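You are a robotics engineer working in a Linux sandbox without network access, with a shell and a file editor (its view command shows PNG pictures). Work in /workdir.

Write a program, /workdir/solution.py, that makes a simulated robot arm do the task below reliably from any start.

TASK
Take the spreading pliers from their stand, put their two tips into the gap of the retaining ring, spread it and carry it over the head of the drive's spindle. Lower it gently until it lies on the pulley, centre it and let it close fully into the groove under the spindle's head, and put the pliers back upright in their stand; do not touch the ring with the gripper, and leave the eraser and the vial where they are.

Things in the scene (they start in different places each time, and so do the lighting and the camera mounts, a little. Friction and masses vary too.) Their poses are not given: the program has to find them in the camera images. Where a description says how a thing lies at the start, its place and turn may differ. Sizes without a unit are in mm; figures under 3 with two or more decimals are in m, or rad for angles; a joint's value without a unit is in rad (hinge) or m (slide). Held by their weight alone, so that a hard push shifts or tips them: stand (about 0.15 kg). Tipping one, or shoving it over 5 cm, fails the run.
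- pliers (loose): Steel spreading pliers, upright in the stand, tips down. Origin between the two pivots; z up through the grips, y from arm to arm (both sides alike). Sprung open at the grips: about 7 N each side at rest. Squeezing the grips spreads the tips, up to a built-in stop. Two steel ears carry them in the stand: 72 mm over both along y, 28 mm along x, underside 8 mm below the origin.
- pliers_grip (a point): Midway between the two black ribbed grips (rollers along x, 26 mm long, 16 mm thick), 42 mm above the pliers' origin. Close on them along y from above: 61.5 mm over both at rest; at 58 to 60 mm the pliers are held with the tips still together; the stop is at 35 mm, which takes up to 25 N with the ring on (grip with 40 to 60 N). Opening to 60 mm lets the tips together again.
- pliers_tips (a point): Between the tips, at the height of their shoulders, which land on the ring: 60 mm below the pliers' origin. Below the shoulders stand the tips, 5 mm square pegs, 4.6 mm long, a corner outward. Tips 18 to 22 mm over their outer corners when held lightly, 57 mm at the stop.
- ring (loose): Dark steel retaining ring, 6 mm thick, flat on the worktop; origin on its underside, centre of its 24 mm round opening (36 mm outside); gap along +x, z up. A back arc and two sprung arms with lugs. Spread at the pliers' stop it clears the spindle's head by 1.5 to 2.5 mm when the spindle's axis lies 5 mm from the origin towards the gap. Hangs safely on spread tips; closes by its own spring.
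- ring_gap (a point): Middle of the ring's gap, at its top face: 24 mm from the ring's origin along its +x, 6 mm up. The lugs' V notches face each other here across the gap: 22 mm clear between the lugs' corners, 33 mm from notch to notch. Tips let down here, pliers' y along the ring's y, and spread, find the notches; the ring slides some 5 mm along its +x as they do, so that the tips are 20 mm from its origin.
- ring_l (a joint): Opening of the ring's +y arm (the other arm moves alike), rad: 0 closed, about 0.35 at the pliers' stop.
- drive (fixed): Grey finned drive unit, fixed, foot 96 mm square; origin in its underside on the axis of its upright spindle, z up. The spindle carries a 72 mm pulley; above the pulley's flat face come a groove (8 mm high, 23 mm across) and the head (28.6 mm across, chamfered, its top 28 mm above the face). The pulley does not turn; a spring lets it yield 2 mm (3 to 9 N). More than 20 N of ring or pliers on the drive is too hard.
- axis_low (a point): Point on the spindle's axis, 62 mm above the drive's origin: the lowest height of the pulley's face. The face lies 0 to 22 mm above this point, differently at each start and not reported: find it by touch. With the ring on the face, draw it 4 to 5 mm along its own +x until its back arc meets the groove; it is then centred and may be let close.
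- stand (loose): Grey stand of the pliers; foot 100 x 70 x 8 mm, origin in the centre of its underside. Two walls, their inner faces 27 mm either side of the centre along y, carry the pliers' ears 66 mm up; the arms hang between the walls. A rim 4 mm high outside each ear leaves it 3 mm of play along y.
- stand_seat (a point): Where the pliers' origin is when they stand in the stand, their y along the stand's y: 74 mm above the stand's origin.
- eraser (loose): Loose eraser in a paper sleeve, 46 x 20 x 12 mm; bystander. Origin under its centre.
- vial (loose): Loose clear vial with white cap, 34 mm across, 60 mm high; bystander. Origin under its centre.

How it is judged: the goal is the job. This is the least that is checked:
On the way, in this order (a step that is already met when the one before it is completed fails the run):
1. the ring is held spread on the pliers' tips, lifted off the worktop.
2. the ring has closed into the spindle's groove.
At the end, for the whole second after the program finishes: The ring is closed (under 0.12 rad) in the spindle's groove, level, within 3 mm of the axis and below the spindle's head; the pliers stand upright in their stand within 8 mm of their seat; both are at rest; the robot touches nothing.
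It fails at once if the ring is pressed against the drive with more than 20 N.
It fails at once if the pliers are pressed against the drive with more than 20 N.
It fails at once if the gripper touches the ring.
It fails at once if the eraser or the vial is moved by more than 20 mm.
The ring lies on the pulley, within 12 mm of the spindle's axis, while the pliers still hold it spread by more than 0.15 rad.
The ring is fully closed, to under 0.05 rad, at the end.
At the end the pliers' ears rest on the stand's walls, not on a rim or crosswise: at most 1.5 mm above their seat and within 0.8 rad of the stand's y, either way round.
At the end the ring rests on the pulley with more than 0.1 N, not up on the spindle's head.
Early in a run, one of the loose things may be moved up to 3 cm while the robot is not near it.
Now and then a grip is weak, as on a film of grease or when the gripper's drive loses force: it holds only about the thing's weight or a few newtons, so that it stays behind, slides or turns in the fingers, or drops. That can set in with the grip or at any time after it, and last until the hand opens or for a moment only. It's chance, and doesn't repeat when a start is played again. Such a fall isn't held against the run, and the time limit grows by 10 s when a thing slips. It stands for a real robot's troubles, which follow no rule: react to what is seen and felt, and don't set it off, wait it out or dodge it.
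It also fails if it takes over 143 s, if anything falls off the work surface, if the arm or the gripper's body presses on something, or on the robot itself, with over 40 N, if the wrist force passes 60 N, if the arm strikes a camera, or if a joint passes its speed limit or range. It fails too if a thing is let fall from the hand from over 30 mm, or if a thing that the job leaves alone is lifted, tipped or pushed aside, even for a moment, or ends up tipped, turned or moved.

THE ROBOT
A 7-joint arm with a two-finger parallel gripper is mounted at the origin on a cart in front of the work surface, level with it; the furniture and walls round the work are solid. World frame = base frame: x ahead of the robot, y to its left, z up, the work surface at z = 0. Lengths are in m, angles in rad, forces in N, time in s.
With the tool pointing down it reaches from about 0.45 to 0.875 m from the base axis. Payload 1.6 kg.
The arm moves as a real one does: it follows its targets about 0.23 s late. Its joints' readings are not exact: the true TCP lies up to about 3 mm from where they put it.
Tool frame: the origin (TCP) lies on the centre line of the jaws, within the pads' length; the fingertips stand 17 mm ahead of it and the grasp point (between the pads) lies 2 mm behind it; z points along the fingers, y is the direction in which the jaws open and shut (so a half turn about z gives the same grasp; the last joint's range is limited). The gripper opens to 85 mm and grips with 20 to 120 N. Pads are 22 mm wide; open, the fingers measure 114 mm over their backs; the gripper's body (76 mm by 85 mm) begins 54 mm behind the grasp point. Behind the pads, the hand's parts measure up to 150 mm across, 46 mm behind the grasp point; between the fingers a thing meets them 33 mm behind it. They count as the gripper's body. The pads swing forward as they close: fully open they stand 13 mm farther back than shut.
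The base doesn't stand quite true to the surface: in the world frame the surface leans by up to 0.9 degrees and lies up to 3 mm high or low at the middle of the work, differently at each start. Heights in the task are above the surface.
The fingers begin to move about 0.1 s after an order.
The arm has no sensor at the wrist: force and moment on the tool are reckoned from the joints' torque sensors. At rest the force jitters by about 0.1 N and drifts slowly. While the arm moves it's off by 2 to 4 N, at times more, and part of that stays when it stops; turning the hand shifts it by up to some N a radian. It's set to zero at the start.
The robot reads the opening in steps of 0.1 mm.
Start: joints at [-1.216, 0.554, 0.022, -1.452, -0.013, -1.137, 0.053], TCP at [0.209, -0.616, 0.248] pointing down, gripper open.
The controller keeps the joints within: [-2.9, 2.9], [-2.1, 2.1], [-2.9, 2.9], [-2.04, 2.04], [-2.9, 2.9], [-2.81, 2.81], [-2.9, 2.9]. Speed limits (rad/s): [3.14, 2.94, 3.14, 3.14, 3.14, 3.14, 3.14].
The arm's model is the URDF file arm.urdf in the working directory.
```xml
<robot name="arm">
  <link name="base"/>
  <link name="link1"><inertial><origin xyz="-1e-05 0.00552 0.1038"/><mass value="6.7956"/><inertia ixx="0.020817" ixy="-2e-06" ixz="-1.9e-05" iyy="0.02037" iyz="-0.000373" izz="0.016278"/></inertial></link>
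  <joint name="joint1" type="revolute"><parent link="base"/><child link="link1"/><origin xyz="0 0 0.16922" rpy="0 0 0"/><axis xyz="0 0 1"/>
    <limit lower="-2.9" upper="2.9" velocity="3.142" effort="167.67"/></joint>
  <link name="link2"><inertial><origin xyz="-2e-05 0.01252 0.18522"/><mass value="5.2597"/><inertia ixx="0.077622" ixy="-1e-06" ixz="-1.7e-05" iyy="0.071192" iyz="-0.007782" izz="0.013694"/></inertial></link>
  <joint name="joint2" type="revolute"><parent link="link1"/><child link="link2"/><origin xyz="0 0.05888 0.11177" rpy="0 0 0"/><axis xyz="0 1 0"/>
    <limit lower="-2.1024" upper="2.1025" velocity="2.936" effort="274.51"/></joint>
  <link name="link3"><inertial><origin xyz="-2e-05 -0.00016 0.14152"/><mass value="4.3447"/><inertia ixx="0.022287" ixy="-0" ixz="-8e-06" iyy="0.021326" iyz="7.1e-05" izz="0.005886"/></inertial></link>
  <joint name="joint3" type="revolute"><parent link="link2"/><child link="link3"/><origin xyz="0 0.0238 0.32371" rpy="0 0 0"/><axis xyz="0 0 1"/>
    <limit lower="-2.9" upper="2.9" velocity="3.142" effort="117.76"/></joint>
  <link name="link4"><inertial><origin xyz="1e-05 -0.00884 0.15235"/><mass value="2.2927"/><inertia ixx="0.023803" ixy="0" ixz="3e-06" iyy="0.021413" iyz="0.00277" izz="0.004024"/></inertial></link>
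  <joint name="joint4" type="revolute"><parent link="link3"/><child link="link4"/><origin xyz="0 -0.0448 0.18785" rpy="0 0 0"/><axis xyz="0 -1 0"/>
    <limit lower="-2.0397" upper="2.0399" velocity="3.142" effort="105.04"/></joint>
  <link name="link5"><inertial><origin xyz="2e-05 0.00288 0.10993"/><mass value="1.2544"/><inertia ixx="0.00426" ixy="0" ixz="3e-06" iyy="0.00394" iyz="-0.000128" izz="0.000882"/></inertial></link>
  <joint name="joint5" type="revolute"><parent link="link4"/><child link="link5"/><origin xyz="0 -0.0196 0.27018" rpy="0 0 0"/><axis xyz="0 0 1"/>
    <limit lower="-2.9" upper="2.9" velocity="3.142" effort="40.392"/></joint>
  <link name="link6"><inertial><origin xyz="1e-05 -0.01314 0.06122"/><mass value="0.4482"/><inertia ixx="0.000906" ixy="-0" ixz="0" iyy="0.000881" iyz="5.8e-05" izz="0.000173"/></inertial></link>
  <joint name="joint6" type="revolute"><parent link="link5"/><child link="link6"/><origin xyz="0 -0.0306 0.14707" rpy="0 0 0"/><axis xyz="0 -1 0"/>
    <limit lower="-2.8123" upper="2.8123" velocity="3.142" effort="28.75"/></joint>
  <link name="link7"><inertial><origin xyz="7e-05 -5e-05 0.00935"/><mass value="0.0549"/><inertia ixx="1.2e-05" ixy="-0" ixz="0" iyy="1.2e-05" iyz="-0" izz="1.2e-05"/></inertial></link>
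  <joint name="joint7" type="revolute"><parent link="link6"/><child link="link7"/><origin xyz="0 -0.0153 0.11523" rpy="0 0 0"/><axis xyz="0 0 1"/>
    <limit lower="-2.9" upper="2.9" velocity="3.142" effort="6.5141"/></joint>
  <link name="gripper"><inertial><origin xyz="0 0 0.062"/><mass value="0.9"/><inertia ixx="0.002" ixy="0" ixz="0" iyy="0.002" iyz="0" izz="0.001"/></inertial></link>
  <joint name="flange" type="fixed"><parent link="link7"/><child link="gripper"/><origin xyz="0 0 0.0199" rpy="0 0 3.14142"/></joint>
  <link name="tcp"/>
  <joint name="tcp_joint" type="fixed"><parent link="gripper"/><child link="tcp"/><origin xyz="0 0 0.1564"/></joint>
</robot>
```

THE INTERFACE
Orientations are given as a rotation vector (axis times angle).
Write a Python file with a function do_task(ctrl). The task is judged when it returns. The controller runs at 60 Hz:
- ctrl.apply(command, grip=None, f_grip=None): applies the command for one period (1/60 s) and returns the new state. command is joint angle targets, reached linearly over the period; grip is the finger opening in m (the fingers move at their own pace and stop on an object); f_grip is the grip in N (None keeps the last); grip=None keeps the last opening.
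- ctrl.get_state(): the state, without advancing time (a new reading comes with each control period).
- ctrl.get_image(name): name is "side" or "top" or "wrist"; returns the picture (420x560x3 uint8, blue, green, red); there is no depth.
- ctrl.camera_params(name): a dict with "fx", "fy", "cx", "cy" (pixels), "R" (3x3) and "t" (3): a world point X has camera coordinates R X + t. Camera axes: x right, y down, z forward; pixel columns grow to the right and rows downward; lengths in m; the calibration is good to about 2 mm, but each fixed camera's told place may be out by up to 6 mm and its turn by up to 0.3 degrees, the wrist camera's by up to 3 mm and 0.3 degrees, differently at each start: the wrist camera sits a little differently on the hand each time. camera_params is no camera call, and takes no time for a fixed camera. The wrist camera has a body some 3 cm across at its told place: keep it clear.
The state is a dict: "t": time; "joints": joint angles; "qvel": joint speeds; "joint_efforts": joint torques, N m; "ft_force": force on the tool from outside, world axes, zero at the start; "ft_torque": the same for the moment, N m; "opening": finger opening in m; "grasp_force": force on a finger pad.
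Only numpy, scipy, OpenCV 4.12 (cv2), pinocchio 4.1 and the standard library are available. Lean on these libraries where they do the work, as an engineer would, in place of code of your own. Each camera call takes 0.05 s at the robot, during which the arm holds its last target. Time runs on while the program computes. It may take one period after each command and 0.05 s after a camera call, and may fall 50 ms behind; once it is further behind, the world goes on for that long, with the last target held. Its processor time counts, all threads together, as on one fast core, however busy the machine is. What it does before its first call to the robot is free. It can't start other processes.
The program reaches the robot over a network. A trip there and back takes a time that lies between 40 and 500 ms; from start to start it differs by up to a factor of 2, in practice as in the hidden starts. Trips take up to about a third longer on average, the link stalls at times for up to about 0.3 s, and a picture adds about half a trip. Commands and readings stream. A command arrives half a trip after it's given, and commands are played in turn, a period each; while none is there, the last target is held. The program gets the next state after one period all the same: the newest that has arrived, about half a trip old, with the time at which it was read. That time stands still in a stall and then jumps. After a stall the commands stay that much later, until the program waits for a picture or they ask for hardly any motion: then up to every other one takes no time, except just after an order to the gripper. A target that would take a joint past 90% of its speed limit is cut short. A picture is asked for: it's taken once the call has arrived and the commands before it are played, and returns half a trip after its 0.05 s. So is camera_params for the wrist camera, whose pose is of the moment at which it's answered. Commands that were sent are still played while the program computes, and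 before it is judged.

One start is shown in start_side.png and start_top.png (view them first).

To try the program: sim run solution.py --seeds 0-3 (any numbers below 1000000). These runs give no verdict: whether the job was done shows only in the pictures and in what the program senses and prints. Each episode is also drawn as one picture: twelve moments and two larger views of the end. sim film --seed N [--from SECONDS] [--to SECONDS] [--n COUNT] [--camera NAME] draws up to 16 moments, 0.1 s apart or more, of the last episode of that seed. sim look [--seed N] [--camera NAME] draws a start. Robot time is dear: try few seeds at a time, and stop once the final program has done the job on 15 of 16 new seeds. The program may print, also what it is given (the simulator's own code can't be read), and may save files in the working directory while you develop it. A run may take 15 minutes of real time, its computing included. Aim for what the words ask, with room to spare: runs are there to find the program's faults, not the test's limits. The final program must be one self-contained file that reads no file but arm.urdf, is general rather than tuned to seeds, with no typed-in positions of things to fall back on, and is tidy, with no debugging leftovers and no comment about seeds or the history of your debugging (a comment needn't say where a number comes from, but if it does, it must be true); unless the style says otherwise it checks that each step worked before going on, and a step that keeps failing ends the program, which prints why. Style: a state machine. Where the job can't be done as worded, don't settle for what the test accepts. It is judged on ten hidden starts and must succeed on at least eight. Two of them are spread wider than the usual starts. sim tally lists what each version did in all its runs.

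```bash
cd /workdir; ls -la; sim --help; cat arm.urdf | head -5; nproc; python3 -c "import matplotlib"
```

View /workdir/start_side.png

View /workdir/start_top.png

```text
total 660
drwxr-xr-x  3 agent agent   4096 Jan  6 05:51 .
drwxr-xr-x 23 root  root    4096 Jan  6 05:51 ..
-rw-r--r--  1 agent agent   3477 Jan  1  1970 arm.urdf
drwxr-xr-x  2 agent agent   4096 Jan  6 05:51 pics
-rw-r--r--  1 agent agent 306502 Jan  1  1970 start_side.png
-rw-r--r--  1 agent agent 350034 Jan  1  1970 start_top.png
usage: sim [-h] {run,look,film,tally} ...

positional arguments:
  {run,look,film,tally}

options:
  -h, --help            show this help message and exit
<robot name="arm">
  <link name="base"/>
  <link name="link1"><inertial><origin xyz="-1e-05 0.00552 0.1038"/><mass value="6.7956"/><inertia ixx="0.020817" ixy="-2e-06" ixz="-1.9e-05" iyy="0.02037" iyz="-0.000373" izz="0.016278"/></inertial></link>
  <joint name="joint1" type="revolute"><parent link="base"/><child link="link1"/><origin xyz="0 0 0.16922" rpy="0 0 0"/><axis xyz="0 0 1"/>
    <limit lower="-2.9" upper="2.9" velocity="3.142" effort="167.67"/></joint>
4
Traceback (most recent call last):
  File "<string>", line 1, in <module>
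    import matplotlib
ModuleNotFoundError: No module named 'matplotlib'
```

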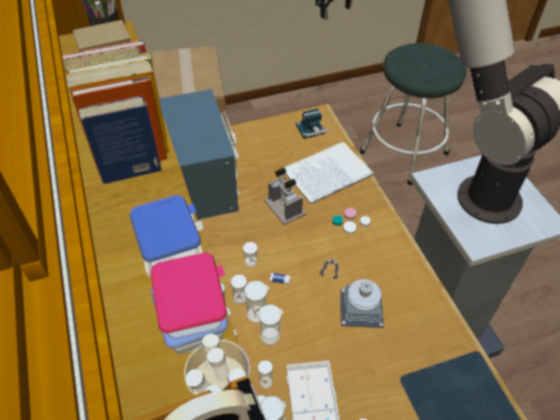

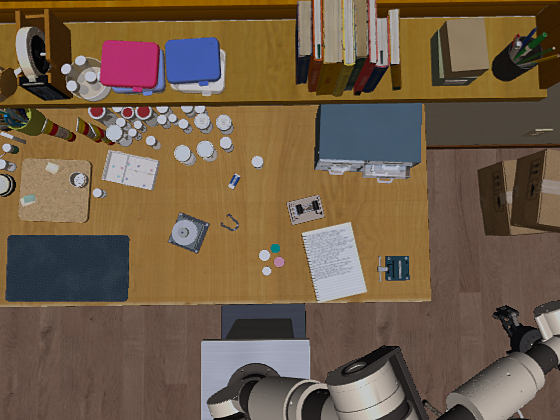

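```bash
cd /workdir; for c in run look film tally; do sim $c --help; done; ls pics; sim look --seed 1; sim look --seed 2 --camera top; ls pics
```

```text
usage: sim run [-h] [--seeds SEEDS] [--film] program

positional arguments:
  program

options:
  -h, --help     show this help message and exit
  --seeds SEEDS
  --film
usage: sim look [-h] [--seed SEED] [--camera CAMERA]

options:
  -h, --help       show this help message and exit
  --seed SEED
  --camera CAMERA
usage: sim film [-h] [--seed SEED] [--from START] [--to STOP] [--n N]
                [--camera CAMERA]

options:
  -h, --help       show this help message and exit
  --seed SEED
  --from START
  --to STOP
  --n N
  --camera CAMERA
usage: sim tally [-h] [program]

positional arguments:
  program

options:
  -h, --help  show this help message and exit
picture: /workdir/pics/look_1.png
picture: /workdir/pics/look_2.png
look_1.png
look_2.png
```

View /workdir/pics/look_1.png

View /workdir/pics/look_2.png

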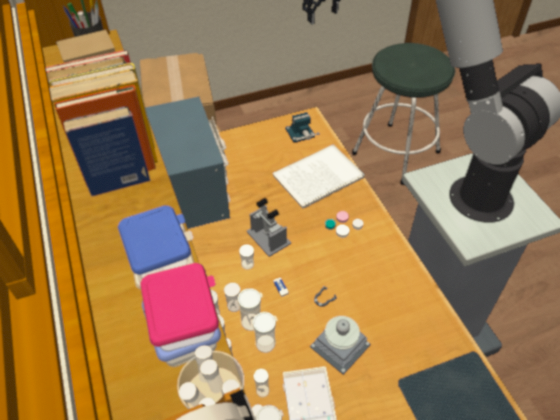

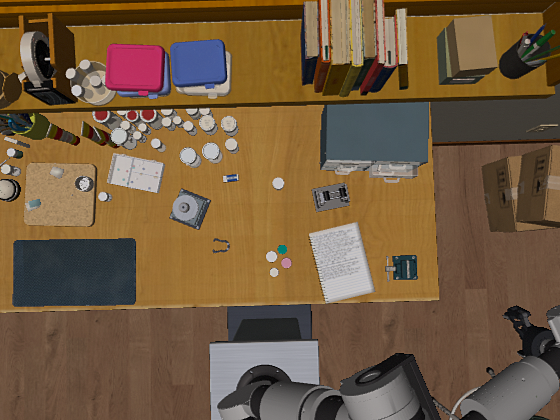

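```bash
cd /workdir; for s in 3 4 5 6 7 8 9 10 11 12 13 14; do sim look --seed $s --camera top >/dev/null; done
python3 -c "
import cv2,numpy as np
ims=[cv2.resize(cv2.imread(f'pics/look_{s}.png')[90:320,130:410],None,fx=1.6,fy=1.6,interpolation=cv2.INTER_CUBIC) for s in range(3,15)]
cv2.imwrite('m.png',np.vstack([np.hstack(ims[i:i+4]) for i in (0,4,8)]))"
mkdir -p dev; cat > dev/p0.py <<E
import numpy as np, cv2
def do_task(ctrl):
    np.set_printoptions(precision=4,suppress=True)
    print(ctrl.get_state())
    for n in ('top','side','wrist'):
        p=ctrl.camera_params(n); print(n,p,-np.array(p['R']).T@p['t'],ctrl.get_state()['t'])
    cv2.imwrite('w0.png',ctrl.get_image('wrist')); print(ctrl.get_state()['t'])
E
sim run dev/p0.py --seeds 0; ls . pics
```

View /workdir/m.png

```text
seed 0: ran (2.12 s)
  peaks (forces smoothed over 0.04 s; joint_speed as a share of its limit): {'wrist_N': 0.02, 'joint_speed': 0.0}
  printed:
    {'t': 0.0, 'joints': array([-1.2158,  0.5544,  0.0225, -1.4525, -0.0129, -1.1366,  0.0528]), 'qvel': array([-0.0039, -0.0016, -0.0034,  0.0004,  0.0019,  0.005 ,  0.0002]), 'joint_efforts': array([ -0.2202, -40.6692,  -1.6539,  12.7271,  -0.5442,   0.0087,
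             0.0498]), 'ft_force': array([0., 0., 0.]), 'ft_torque': array([-0.0045, -0.0029, -0.0068]), 'grasp_force': 0.0, 'opening': 0.08542799999999999}
    top {'fx': 481.8332835483156, 'fy': 481.8332835483156, 'cx': 279.6843612258129, 'cy': 206.38855721843652, 'R': array([[ 0.0027, -1.    , -0.0068],
           [-0.9981, -0.0023, -0.0609],
           [ 0.0609,  0.0069, -0.9981]]), 't': array([-0.0464,  0.564 ,  1.3783])} [ 0.4791 -0.0547  1.4097] 0.0
    side {'fx': 557.1543293637541, 'fy': 557.1543293637541, 'cx': 283.54992023902173, 'cy': 212.55241380776016, 'R': array([[-0.9362,  0.3516, -0.0035],
           [ 0.2698,  0.7119, -0.6484],
           [-0.2255, -0.608 , -0.7613]]), 't': array([ 0.5312, -0.028 ,  1.4729])} [0.8369 0.7287 1.105 ] 0.0
    wrist {'fx': 428.7919283738774, 'fy': 428.7919283738774, 'cx': 274.70380445423126, 'cy': 211.36939518347003, 'R': array([[-0.9473, -0.3204,  0.0015],
           [-0.3021,  0.8947,  0.329 ],
           [-0.1067,  0.3112, -0.9443]]), 't': array([0.0101, 0.5719, 0.5939])} [ 0.2457 -0.6933  0.3727] 0.15
    0.675
1 run
.:
arm.urdf
dev
m.png
pics
start_side.png
start_top.png
w0.png

pics:
look_1.png
look_10.png
look_11.png
look_12.png
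look_13.png
look_14.png
look_2.png
look_3.png
look_4.png
look_5.png
look_6.png
look_7.png
look_8.png
look_9.png
```

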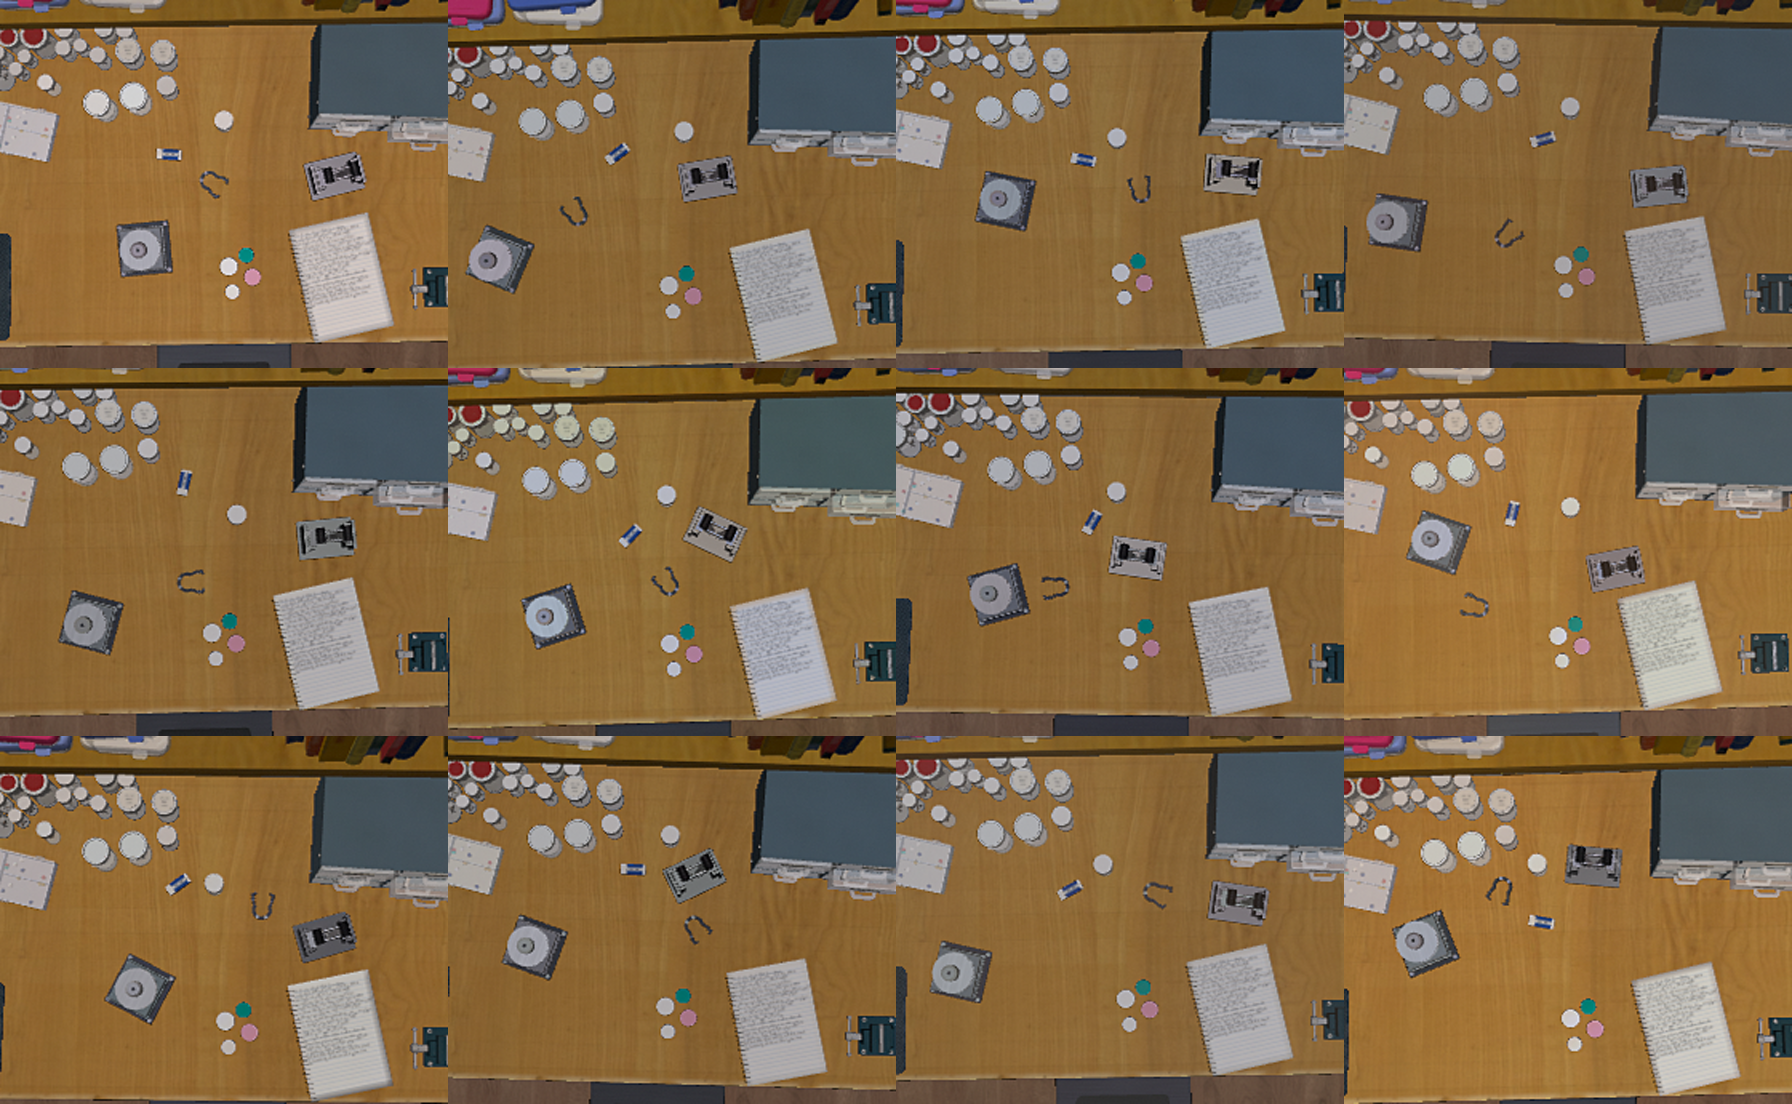

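```bash
cd /workdir; python3 -c "
import pinocchio as pin,numpy as np
np.set_printoptions(precision=4,suppress=True)
m=pin.buildModelFromUrdf('arm.urdf');d=m.createData()
q=np.array([-1.2158,  0.5544,  0.0225, -1.4525, -0.0129, -1.1366,  0.0528])
pin.framesForwardKinematics(m,d,q);T=d.oMf[m.getFrameId('tcp')];print(T)
R=np.array([[-0.9473, -0.3204,  0.0015],[-0.3021,  0.8947,  0.329 ],[-0.1067,  0.3112, -0.9443]])
print(T.rotation.T@R.T, T.actInv(np.array([ 0.2457,-0.6933,0.3727])))
for i in range(1,8):print(d.oMi[i].translation)
"
```

View /workdir/w0.png

```text
  R =
    0.321153    -0.947027 -0.000512686
   -0.947026    -0.321154   0.00169183
 -0.00176686 -5.78118e-05    -0.999998
  p =  0.208573 -0.615112  0.247432

[[-0.0008 -0.9449 -0.3273]
 [ 1.     -0.0013  0.0012]
 [-0.0016 -0.3273  0.9449]] [ 0.0857 -0.0101 -0.1254]
[0.     0.     0.1692]
[0.0552 0.0205 0.281 ]
[ 0.1368 -0.131   0.5562]
[ 0.1294 -0.2401  0.7154]
[ 0.202  -0.4748  0.6011]
[ 0.2229 -0.6099  0.539 ]
[ 0.2087 -0.6154  0.4237]
```

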